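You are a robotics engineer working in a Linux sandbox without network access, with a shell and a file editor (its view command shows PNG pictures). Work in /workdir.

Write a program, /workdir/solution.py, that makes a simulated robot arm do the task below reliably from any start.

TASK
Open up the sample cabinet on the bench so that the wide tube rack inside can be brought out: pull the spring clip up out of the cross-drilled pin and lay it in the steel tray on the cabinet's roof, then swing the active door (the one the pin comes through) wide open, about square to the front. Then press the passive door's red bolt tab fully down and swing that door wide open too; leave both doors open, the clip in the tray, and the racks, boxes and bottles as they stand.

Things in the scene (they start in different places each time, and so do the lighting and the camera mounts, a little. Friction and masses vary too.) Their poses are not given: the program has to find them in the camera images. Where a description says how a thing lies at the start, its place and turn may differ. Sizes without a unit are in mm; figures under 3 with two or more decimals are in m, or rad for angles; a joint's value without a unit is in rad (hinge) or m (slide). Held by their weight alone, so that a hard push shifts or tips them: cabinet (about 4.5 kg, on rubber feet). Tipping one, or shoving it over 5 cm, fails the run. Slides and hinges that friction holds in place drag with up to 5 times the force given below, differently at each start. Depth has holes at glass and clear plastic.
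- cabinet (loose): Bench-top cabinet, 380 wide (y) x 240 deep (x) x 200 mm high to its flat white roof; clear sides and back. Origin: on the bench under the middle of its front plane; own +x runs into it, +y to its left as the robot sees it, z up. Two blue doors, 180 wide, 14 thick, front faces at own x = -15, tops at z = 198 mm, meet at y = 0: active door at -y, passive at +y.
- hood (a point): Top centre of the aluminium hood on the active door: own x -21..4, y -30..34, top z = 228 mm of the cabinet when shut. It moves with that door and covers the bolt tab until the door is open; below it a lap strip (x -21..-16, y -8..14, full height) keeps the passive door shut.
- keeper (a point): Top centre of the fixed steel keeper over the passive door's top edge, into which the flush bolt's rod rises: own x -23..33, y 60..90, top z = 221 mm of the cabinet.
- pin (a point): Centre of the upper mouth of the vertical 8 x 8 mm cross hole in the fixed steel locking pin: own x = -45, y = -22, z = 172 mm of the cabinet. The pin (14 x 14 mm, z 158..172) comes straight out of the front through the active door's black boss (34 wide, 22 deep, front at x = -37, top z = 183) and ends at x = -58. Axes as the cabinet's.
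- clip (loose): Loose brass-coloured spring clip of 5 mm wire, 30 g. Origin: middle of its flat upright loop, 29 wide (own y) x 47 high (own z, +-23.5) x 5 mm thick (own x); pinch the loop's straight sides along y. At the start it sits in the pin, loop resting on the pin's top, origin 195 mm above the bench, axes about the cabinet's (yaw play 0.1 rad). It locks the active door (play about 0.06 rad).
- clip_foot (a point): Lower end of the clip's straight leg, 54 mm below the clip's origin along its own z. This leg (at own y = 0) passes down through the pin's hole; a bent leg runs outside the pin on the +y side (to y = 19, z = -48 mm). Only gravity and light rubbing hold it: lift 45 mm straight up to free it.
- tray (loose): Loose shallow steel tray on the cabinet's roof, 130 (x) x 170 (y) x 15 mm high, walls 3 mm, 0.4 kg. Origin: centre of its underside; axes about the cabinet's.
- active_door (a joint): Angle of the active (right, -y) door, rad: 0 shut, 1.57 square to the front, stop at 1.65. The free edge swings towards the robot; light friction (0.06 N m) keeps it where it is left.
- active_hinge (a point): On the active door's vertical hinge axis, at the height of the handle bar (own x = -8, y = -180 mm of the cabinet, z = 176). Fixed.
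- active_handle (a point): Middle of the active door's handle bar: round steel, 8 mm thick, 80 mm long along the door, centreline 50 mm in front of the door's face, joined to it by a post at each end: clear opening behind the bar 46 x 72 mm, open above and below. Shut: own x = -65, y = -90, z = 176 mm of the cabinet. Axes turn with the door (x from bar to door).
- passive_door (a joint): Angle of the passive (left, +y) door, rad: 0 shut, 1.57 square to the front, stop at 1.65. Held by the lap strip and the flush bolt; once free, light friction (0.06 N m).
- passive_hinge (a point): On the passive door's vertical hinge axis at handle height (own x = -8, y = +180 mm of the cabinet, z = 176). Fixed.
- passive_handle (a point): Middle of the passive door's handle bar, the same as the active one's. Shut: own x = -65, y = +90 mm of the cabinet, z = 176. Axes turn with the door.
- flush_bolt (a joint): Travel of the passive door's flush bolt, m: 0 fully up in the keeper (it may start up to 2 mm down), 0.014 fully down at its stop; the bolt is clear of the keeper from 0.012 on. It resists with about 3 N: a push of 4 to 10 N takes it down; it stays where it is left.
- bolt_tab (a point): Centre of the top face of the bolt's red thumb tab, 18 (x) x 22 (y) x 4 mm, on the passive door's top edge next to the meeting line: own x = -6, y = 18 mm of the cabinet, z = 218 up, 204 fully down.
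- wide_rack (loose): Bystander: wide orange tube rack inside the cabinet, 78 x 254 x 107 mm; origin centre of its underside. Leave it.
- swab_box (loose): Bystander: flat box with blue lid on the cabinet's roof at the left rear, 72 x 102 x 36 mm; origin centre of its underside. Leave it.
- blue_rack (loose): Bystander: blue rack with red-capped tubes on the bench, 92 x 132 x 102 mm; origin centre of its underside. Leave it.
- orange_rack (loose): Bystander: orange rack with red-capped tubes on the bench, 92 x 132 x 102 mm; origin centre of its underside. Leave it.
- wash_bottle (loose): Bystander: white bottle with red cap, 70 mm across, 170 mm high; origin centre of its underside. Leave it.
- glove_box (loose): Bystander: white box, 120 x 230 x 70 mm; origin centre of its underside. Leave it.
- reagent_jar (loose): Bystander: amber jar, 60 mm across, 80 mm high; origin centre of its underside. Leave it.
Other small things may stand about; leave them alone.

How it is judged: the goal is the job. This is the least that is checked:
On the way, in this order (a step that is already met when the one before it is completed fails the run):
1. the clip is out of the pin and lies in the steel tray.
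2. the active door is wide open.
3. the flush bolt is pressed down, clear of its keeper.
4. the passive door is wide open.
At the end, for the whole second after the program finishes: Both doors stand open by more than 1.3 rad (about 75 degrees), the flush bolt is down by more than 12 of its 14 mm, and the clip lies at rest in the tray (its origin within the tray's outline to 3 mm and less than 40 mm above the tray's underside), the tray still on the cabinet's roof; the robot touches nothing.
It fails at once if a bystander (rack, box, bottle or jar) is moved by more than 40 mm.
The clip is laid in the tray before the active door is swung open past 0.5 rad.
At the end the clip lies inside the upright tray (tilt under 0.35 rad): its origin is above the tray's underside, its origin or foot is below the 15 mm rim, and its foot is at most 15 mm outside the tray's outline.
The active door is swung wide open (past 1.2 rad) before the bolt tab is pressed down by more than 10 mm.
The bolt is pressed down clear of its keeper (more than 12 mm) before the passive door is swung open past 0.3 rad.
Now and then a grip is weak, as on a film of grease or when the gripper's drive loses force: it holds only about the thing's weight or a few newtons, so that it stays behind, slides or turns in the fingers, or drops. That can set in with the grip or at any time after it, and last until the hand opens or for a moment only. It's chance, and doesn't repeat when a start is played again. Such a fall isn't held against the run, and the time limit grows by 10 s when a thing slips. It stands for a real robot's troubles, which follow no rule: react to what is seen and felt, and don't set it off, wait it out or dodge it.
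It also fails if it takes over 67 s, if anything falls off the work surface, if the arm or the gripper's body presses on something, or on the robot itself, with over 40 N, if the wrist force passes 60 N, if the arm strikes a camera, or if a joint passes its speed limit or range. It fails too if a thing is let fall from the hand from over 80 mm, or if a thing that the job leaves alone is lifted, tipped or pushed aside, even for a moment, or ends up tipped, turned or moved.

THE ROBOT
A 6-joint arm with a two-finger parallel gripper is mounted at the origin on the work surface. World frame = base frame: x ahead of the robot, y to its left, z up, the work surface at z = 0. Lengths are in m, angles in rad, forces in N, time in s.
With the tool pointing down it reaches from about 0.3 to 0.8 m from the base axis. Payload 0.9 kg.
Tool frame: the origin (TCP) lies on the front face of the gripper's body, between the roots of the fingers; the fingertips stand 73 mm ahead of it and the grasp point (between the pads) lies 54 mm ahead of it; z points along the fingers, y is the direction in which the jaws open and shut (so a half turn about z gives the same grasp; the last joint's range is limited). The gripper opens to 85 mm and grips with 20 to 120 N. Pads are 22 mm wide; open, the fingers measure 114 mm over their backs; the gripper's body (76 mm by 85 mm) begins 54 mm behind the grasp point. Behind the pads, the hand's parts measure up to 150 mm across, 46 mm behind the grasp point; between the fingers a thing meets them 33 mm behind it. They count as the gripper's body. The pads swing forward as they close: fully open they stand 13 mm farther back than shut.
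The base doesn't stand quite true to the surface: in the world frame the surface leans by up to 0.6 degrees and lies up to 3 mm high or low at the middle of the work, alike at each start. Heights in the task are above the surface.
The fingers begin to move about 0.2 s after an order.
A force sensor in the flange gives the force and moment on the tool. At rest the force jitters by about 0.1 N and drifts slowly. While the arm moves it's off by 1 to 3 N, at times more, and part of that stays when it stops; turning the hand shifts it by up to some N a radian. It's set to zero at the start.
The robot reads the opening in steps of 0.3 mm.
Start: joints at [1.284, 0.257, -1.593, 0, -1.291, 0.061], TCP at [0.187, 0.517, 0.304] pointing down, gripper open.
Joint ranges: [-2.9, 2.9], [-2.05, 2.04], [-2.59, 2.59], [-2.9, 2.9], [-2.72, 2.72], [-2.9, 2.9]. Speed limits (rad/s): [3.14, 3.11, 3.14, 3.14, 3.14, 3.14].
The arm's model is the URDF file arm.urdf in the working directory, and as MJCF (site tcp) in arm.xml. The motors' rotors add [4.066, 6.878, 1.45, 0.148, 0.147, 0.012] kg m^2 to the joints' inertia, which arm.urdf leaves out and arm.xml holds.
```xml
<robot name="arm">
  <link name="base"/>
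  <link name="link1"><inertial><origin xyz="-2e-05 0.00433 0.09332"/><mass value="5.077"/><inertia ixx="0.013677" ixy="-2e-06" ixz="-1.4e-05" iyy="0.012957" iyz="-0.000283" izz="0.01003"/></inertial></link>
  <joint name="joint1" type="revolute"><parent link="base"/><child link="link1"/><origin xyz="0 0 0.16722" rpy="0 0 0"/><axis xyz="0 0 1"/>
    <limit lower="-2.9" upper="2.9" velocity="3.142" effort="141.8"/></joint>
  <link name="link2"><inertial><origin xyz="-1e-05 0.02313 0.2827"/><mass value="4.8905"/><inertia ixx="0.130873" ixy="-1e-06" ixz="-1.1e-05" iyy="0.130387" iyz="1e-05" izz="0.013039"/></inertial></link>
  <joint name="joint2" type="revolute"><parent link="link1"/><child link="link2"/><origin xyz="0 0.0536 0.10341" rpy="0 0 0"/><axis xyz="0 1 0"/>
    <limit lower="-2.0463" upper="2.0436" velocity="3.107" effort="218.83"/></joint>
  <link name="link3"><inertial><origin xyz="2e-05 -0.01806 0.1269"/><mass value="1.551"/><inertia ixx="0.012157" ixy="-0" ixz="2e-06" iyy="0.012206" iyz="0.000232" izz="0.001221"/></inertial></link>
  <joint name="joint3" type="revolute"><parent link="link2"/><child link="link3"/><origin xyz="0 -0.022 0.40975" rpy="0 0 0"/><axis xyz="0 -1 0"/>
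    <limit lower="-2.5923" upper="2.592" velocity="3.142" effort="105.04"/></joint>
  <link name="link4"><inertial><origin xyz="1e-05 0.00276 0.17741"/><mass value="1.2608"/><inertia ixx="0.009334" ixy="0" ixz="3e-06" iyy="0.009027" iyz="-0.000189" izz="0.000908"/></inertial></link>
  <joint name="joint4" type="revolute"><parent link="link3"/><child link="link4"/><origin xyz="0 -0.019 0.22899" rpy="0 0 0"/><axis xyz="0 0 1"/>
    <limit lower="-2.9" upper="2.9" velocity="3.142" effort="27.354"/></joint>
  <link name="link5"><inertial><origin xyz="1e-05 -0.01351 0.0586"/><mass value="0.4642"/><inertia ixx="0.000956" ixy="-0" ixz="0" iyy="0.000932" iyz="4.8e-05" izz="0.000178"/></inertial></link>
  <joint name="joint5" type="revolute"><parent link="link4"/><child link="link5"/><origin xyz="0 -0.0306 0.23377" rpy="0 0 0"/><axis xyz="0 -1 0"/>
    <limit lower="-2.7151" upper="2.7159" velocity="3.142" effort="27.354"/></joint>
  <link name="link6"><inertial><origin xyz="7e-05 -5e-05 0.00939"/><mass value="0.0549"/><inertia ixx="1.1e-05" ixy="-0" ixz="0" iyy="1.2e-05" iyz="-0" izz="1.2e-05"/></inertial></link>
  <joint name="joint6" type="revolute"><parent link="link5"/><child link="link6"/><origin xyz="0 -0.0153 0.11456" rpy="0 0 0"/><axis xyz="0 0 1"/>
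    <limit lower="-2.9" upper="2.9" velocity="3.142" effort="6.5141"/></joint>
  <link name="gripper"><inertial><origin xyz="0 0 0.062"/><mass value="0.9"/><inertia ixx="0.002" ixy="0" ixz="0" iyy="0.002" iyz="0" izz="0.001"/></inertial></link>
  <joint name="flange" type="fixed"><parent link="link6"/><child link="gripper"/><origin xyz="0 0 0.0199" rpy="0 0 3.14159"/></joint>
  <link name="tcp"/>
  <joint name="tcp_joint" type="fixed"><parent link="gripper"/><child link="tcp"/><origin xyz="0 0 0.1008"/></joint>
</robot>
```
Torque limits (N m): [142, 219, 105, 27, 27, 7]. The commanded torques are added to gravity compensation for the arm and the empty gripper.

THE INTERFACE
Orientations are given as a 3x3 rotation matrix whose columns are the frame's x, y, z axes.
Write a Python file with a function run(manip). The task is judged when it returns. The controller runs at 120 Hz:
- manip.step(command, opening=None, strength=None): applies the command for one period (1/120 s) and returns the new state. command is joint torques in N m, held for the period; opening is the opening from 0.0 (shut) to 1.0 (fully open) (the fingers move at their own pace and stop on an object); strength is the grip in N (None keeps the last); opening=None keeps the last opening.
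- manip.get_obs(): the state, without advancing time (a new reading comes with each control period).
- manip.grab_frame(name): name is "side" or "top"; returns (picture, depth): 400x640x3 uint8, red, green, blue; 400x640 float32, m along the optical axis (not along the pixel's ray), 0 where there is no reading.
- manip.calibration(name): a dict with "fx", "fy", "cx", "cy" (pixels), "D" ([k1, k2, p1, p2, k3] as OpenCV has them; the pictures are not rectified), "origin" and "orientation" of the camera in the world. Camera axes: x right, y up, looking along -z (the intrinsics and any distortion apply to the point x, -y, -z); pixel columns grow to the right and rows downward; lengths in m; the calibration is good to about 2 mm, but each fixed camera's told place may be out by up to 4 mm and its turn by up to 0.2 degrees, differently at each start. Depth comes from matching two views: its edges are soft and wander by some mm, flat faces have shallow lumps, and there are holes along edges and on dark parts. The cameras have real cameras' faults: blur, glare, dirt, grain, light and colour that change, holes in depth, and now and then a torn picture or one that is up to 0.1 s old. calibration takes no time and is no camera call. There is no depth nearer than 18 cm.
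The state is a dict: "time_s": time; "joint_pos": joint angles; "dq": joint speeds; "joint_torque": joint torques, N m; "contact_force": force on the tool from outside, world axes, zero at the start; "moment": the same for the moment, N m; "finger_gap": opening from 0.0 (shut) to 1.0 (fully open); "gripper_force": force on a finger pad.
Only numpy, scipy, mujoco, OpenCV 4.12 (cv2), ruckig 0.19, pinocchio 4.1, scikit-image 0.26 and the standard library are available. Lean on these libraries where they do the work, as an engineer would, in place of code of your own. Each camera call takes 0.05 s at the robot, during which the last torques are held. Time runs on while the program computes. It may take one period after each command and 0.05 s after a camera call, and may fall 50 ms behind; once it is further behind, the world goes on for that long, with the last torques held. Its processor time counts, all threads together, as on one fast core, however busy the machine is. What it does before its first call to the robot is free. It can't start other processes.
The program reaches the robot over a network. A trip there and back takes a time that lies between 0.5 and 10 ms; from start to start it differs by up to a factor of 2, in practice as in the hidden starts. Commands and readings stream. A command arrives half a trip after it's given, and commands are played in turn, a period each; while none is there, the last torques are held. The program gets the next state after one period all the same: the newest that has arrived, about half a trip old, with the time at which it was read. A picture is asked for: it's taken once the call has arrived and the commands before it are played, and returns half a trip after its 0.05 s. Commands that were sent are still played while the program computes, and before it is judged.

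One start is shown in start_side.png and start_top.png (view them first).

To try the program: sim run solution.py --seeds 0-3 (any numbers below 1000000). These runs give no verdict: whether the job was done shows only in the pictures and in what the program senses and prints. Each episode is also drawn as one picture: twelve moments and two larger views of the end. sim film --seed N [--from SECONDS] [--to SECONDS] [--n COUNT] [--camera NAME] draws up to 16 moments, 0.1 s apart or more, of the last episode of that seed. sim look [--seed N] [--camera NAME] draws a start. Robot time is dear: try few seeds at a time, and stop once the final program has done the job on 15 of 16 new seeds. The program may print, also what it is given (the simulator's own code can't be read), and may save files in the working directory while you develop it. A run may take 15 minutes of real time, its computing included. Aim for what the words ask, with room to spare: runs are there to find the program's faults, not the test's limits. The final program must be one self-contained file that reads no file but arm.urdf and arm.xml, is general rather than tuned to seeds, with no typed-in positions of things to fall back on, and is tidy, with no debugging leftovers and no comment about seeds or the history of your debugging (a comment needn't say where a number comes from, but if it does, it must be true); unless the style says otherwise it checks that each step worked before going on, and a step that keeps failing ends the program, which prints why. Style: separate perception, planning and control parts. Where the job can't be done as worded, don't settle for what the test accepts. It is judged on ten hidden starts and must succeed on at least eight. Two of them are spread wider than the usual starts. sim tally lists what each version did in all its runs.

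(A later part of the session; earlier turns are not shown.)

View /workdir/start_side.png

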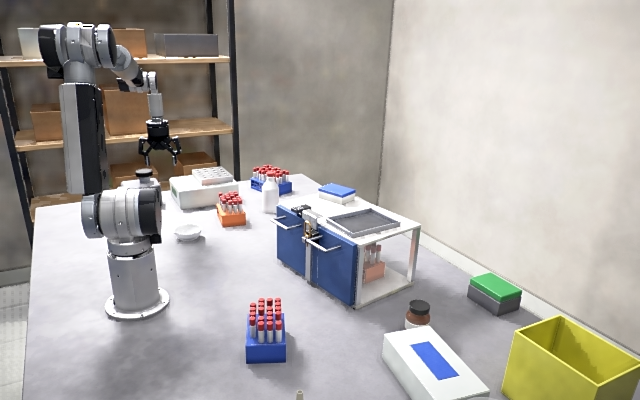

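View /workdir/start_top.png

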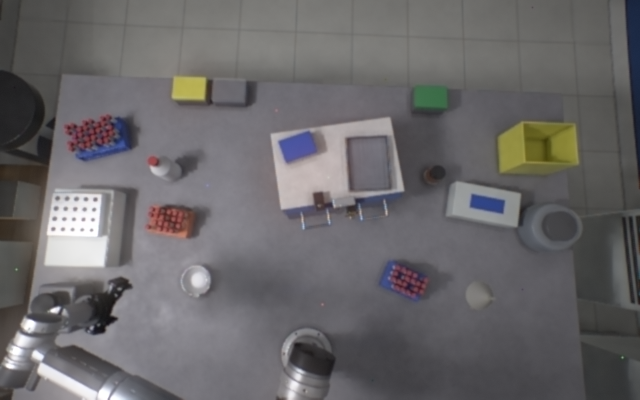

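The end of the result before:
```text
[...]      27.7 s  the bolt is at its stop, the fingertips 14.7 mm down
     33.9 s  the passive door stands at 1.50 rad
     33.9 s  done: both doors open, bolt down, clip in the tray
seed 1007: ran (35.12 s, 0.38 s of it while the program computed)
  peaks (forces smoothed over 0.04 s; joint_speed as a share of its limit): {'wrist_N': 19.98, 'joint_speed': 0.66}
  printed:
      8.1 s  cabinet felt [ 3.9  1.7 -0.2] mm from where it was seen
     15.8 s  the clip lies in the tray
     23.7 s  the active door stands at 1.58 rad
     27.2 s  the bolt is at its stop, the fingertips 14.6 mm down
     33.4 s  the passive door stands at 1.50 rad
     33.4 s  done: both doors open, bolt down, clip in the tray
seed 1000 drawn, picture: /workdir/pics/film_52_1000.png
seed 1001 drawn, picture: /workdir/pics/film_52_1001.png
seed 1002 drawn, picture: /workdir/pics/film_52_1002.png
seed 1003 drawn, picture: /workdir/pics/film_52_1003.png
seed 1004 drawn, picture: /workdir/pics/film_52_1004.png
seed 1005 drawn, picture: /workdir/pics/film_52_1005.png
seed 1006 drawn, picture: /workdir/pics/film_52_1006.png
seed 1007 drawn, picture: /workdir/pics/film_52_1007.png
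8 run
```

```bash
cd /workdir; sim run solution.py --seeds 1008-1015 > dev/f2.txt; grep -v 'drawn\|printed' dev/f2.txt | sed 's/(forces.*limit)//'
python - <<'E'
import cv2,re,numpy as np
F=re.findall(r'picture: (\S+)',open('dev/f1.txt').read()+open('dev/f2.txt').read())
T=[cv2.putText(cv2.imread(f)[750:1050,90:520].copy(),f[-8:-4],(5,290),0,.6,(0,255,255),2) for f in F]
cv2.imwrite('pics/a.png',np.vstack([np.hstack(T[i:i+4]) for i in range(0,16,4)]))
E
```

View /workdir/pics/a.png

```text
seed 1008: ran (34.57 s, 0.41 s of it while the program computed)
  peaks : {'wrist_N': 19.85, 'joint_speed': 0.73}
      7.5 s  cabinet felt [-5.2 -0.7  5.8] mm from where it was seen
     15.3 s  the clip lies in the tray
     23.1 s  the active door stands at 1.54 rad
     26.7 s  the bolt is at its stop, the fingertips 14.7 mm down
     32.8 s  the passive door stands at 1.50 rad
     32.8 s  done: both doors open, bolt down, clip in the tray
seed 1009: ran (37.93 s, 0.38 s of it while the program computed)
  peaks : {'wrist_N': 19.07, 'joint_speed': 0.7}
      8.6 s  cabinet felt [ 4.3  2.2 -4.5] mm from where it was seen
     16.9 s  the clip lies in the tray
     25.7 s  the active door stands at 1.52 rad
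     29.6 s  the bolt is at its stop, the fingertips 14.6 mm down
     36.2 s  the passive door stands at 1.52 rad
     36.2 s  done: both doors open, bolt down, clip in the tray
seed 1010: ran (37.24 s, 0.38 s of it while the program computed)
  peaks : {'wrist_N': 21.86, 'joint_speed': 0.73}
      8.6 s  cabinet felt [ 4.7 -1.7 -2.6] mm from where it was seen
     16.7 s  the clip lies in the tray
     25.3 s  the active door stands at 1.52 rad
     29.1 s  the bolt is at its stop, the fingertips 15.0 mm down
     34.5 s  the passive door is blocked
     35.5 s  the passive door stands at 1.50 rad
     35.5 s  done: both doors open, bolt down, clip in the tray
seed 1011: ran (35.08 s, 0.39 s of it while the program computed)
  peaks : {'wrist_N': 19.58, 'joint_speed': 0.66}
      7.7 s  cabinet felt [-4.6 -2.3  5.2] mm from where it was seen
     15.6 s  the clip lies in the tray
     23.6 s  the active door stands at 1.56 rad
     27.1 s  the bolt is at its stop, the fingertips 14.5 mm down
     33.4 s  the passive door stands at 1.52 rad
     33.4 s  done: both doors open, bolt down, clip in the tray
seed 1012: ran (36.16 s, 0.36 s of it while the program computed)
  peaks : {'wrist_N': 20.06, 'joint_speed': 0.73}
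      7.7 s  cabinet felt [-5.1  1.   1.6] mm from where it was seen
     15.9 s  the clip lies in the tray
     24.4 s  the active door stands at 1.52 rad
     28.1 s  the bolt is at its stop, the fingertips 14.7 mm down
     34.4 s  the passive door stands at 1.54 rad
     34.4 s  done: both doors open, bolt down, clip in the tray
seed 1013: ran (36.27 s, 0.39 s of it while the program computed)
  peaks : {'wrist_N': 19.85, 'joint_speed': 0.67}
      8.3 s  cabinet felt [ 1.3 -1.8 -1. ] mm from where it was seen
     16.3 s  the clip lies in the tray
     24.5 s  the active door stands at 1.52 rad
     28.2 s  the bolt is at its stop, the fingertips 14.7 mm down
     34.5 s  the passive door stands at 1.52 rad
     34.5 s  done: both doors open, bolt down, clip in the tray
seed 1014: ran (35.37 s, 0.36 s of it while the program computed)
  peaks : {'wrist_N': 19.89, 'joint_speed': 0.72}
      8.2 s  cabinet felt [ 0.4 -3.7  1.1] mm from where it was seen
     16.0 s  the clip lies in the tray
     23.8 s  the active door stands at 1.54 rad
     27.4 s  the bolt is at its stop, the fingertips 14.8 mm down
     33.6 s  the passive door stands at 1.50 rad
     33.6 s  done: both doors open, bolt down, clip in the tray
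seed 1015: ran (35.53 s, 0.37 s of it while the program computed)
  peaks : {'wrist_N': 18.72, 'joint_speed': 0.67}
      8.2 s  cabinet felt [ 4.  -2.4  2.5] mm from where it was seen
     15.9 s  the clip lies in the tray
     23.7 s  the active door stands at 1.56 rad
     27.3 s  the bolt is at its stop, the fingertips 14.5 mm down
     33.8 s  the passive door stands at 1.52 rad
     33.8 s  done: both doors open, bolt down, clip in the tray
8 run
```

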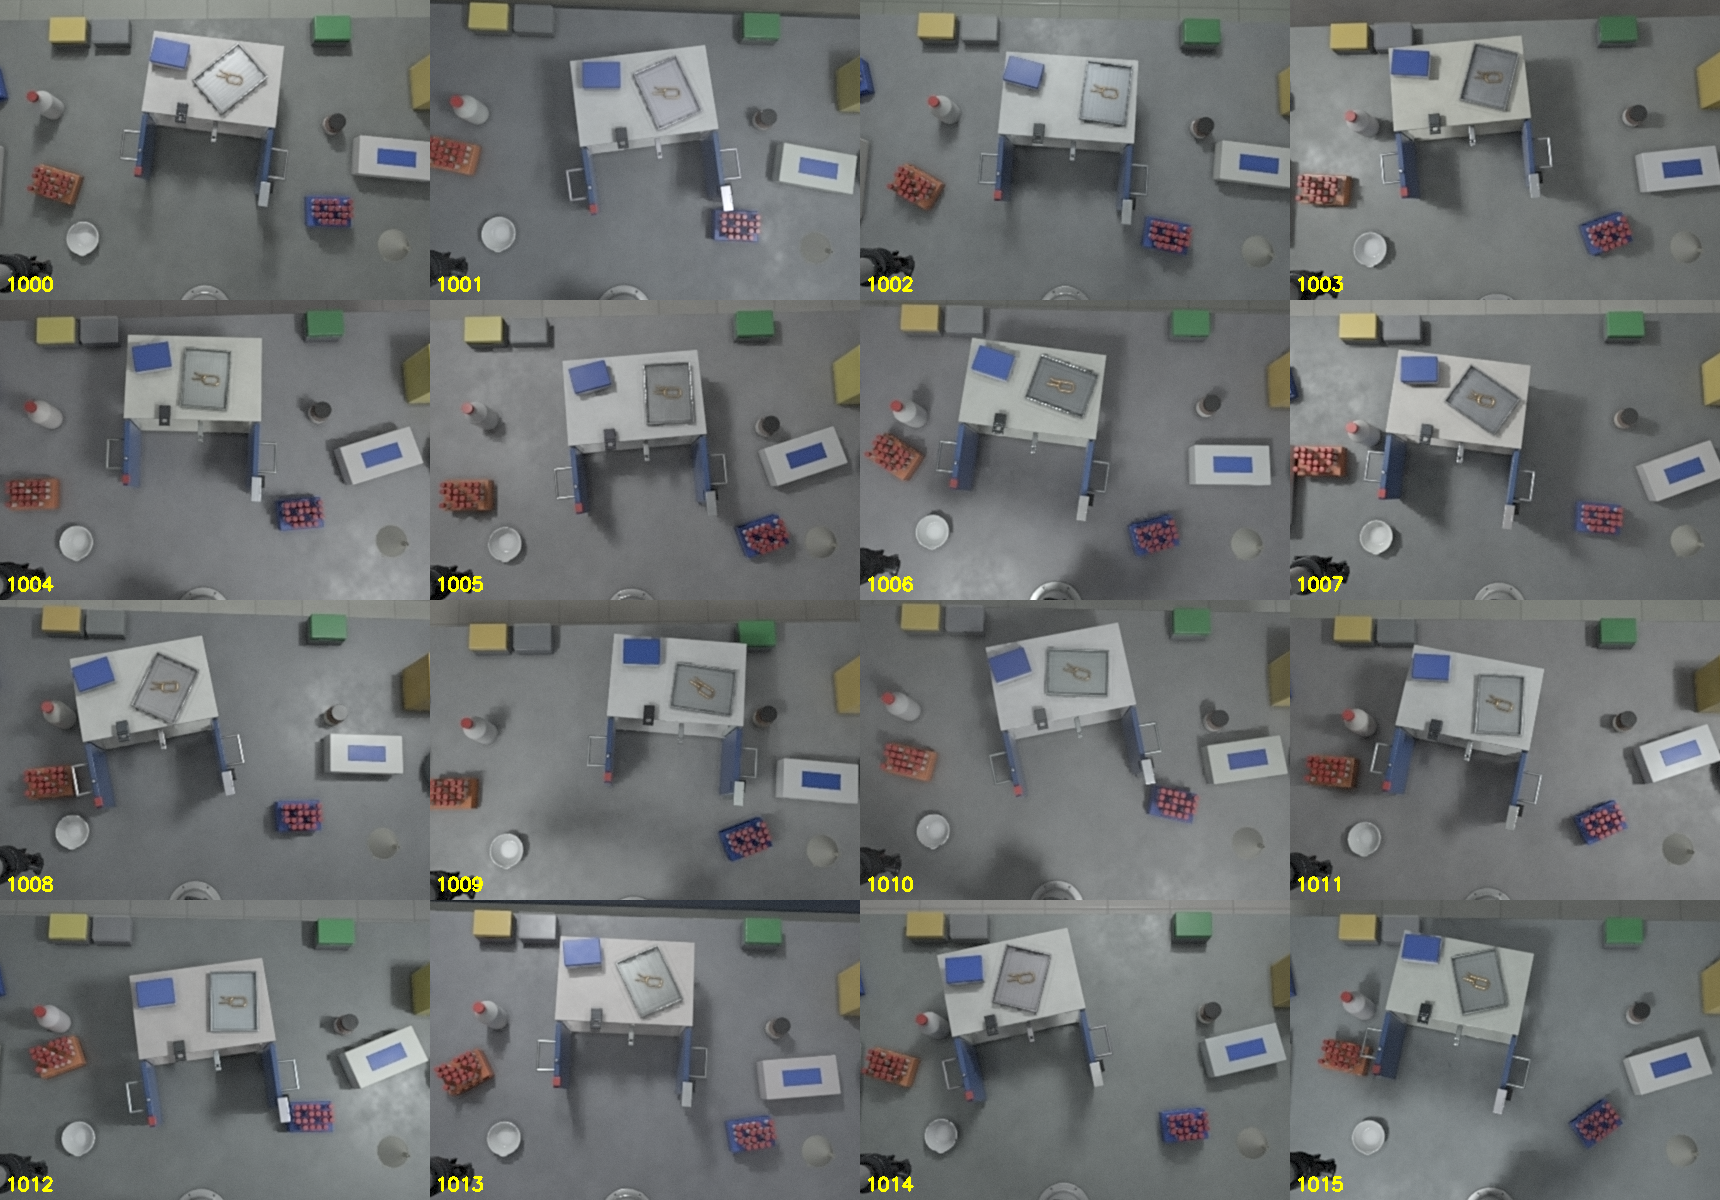

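```bash
cd /workdir; for s in 1001 1012; do for c in top side; do sim film --seed $s --from 16 --to 35 --n 2 --camera $c; done; done | tee dev/o.txt
python - <<'E'
import cv2,re,numpy as np
I=[cv2.imread(f) for f in re.findall(r'picture: (\S+)',open('dev/o.txt').read())];print([i.shape for i in I])
cv2.imwrite('pics/a.png',np.vstack(I))
E
```

View /workdir/pics/a.png

```text
picture: /workdir/pics/part_0_1001.png
picture: /workdir/pics/part_1_1001.png
picture: /workdir/pics/part_2_1012.png
picture: /workdir/pics/part_3_1012.png
[(450, 1200, 3), (450, 1200, 3), (450, 1200, 3), (450, 1200, 3)]
```

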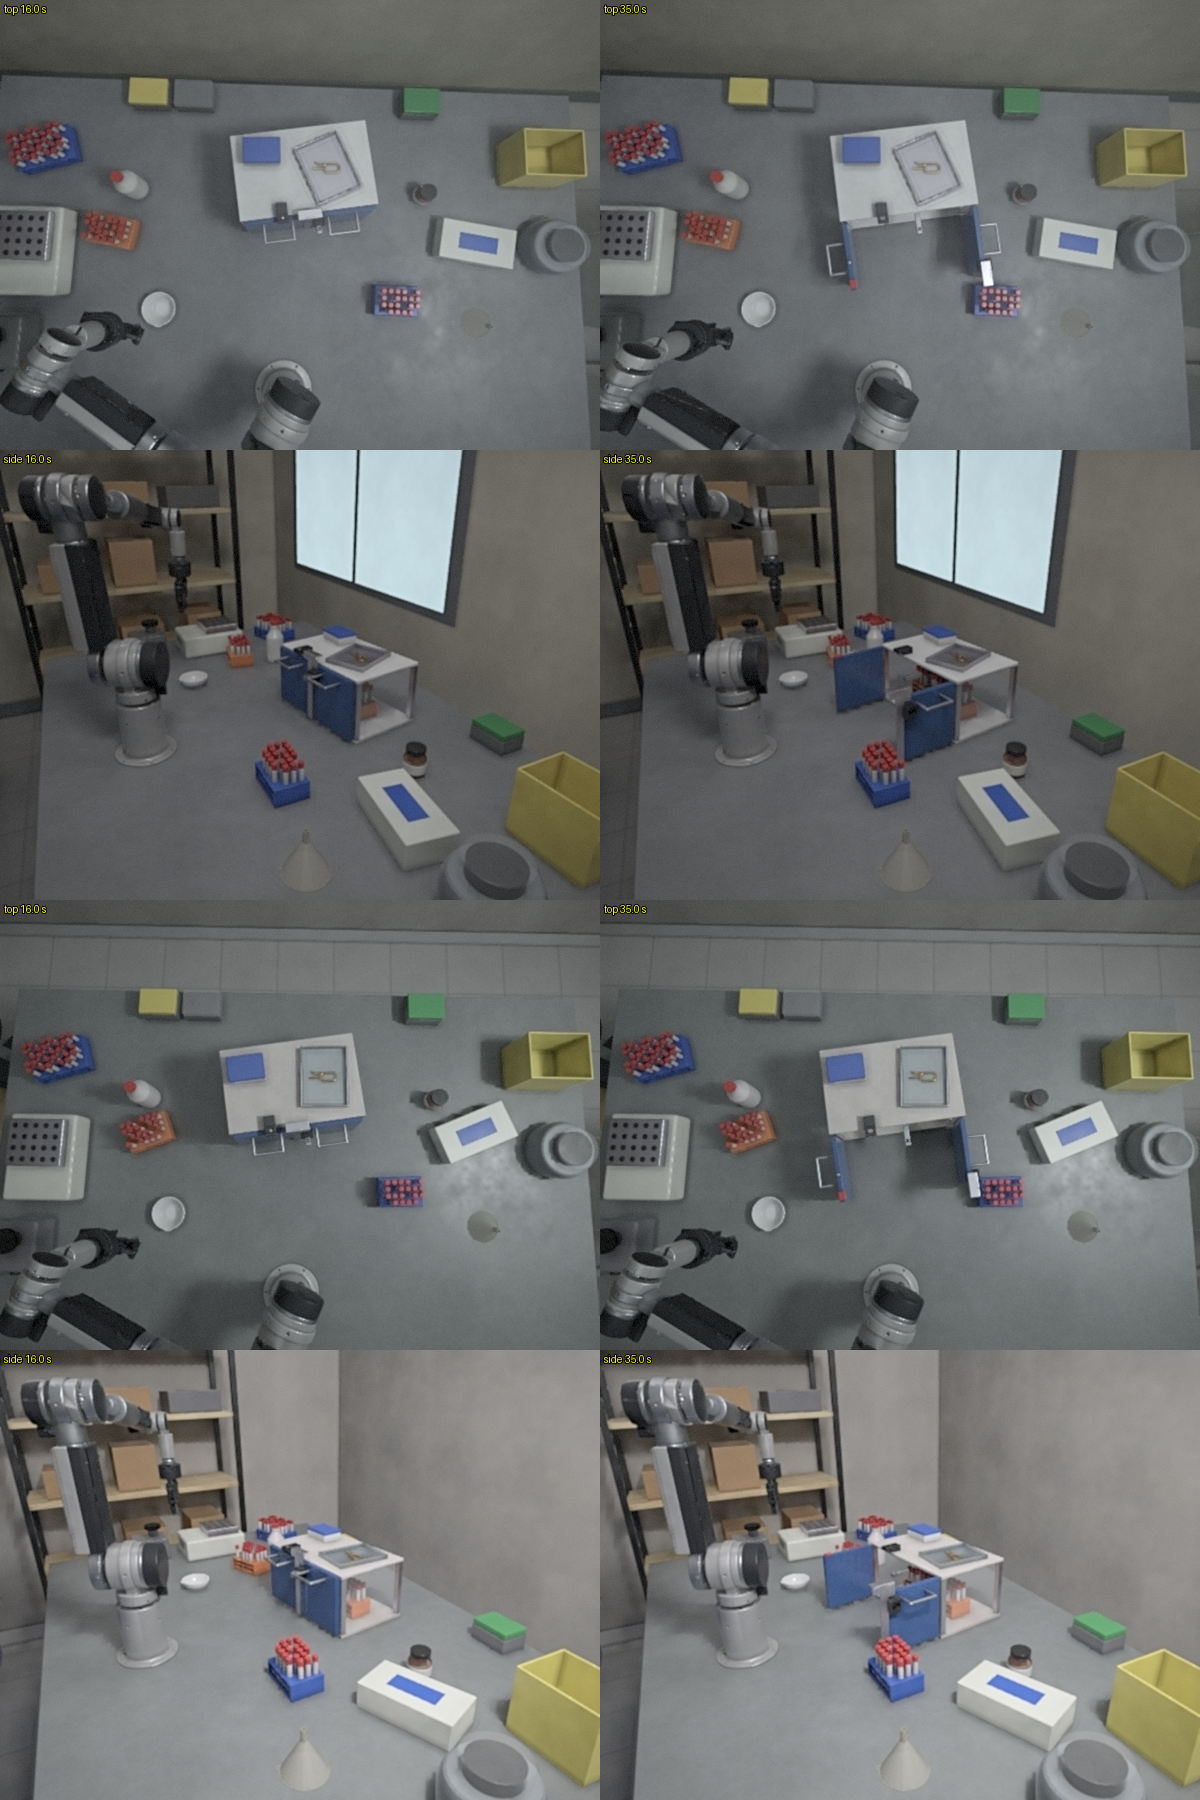

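```bash
cd /workdir; rm -rf data __pycache__; grep -n -i 'dbg\|seed\|pickle' solution.py; sim tally
```

```text
version 1, dev/cap.py: 6 runs, on seeds 0-5; peak wrist force 0 N, highest fall 0 mm, largest shift of a thing to be left alone 0 mm
version 2, dev/sysid.py: 2 runs, on seeds 0-1; peak wrist force 1 N, highest fall 0 mm, largest shift of a thing to be left alone 0 mm
version 3, dev/w.py: 1 runs, on seeds 1; peak wrist force 19 N, highest fall 17 mm, largest shift of a thing to be left alone 0 mm
version 4, dev/w.py: 2 runs, on seeds 1-2; peak wrist force 7 N, highest fall 0 mm, largest shift of a thing to be left alone 0 mm
version 5, dev/w.py: 8 runs, on seeds 0-7; peak wrist force 22 N, highest fall 19 mm, largest shift of a thing to be left alone 0 mm
version 6, dev/w.py: 6 runs, on seeds 10-15; peak wrist force 7 N, highest fall 92 mm, largest shift of a thing to be left alone 0 mm
version 7, dev/w.py: 6 runs, on seeds 15-20; peak wrist force 16 N, highest fall 104 mm, largest shift of a thing to be left alone 0 mm
version 8, dev/w.py: 7 runs, on seeds 21-27; peak wrist force 11 N, highest fall 224 mm, largest shift of a thing to be left alone 0 mm
version 9, dev/w.py: 3 runs, on seeds 21,26-27; peak wrist force 16 N, highest fall 214 mm, largest shift of a thing to be left alone 0 mm
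version 10, dev/w.py: 3 runs, on seeds 30-32; peak wrist force 20 N, highest fall 19 mm, largest shift of a thing to be left alone 0 mm
version 11, solution.py as it stands: 16 runs, on seeds 1000-1015; peak wrist force 26 N, highest fall 19 mm, largest shift of a thing to be left alone 0 mm
```

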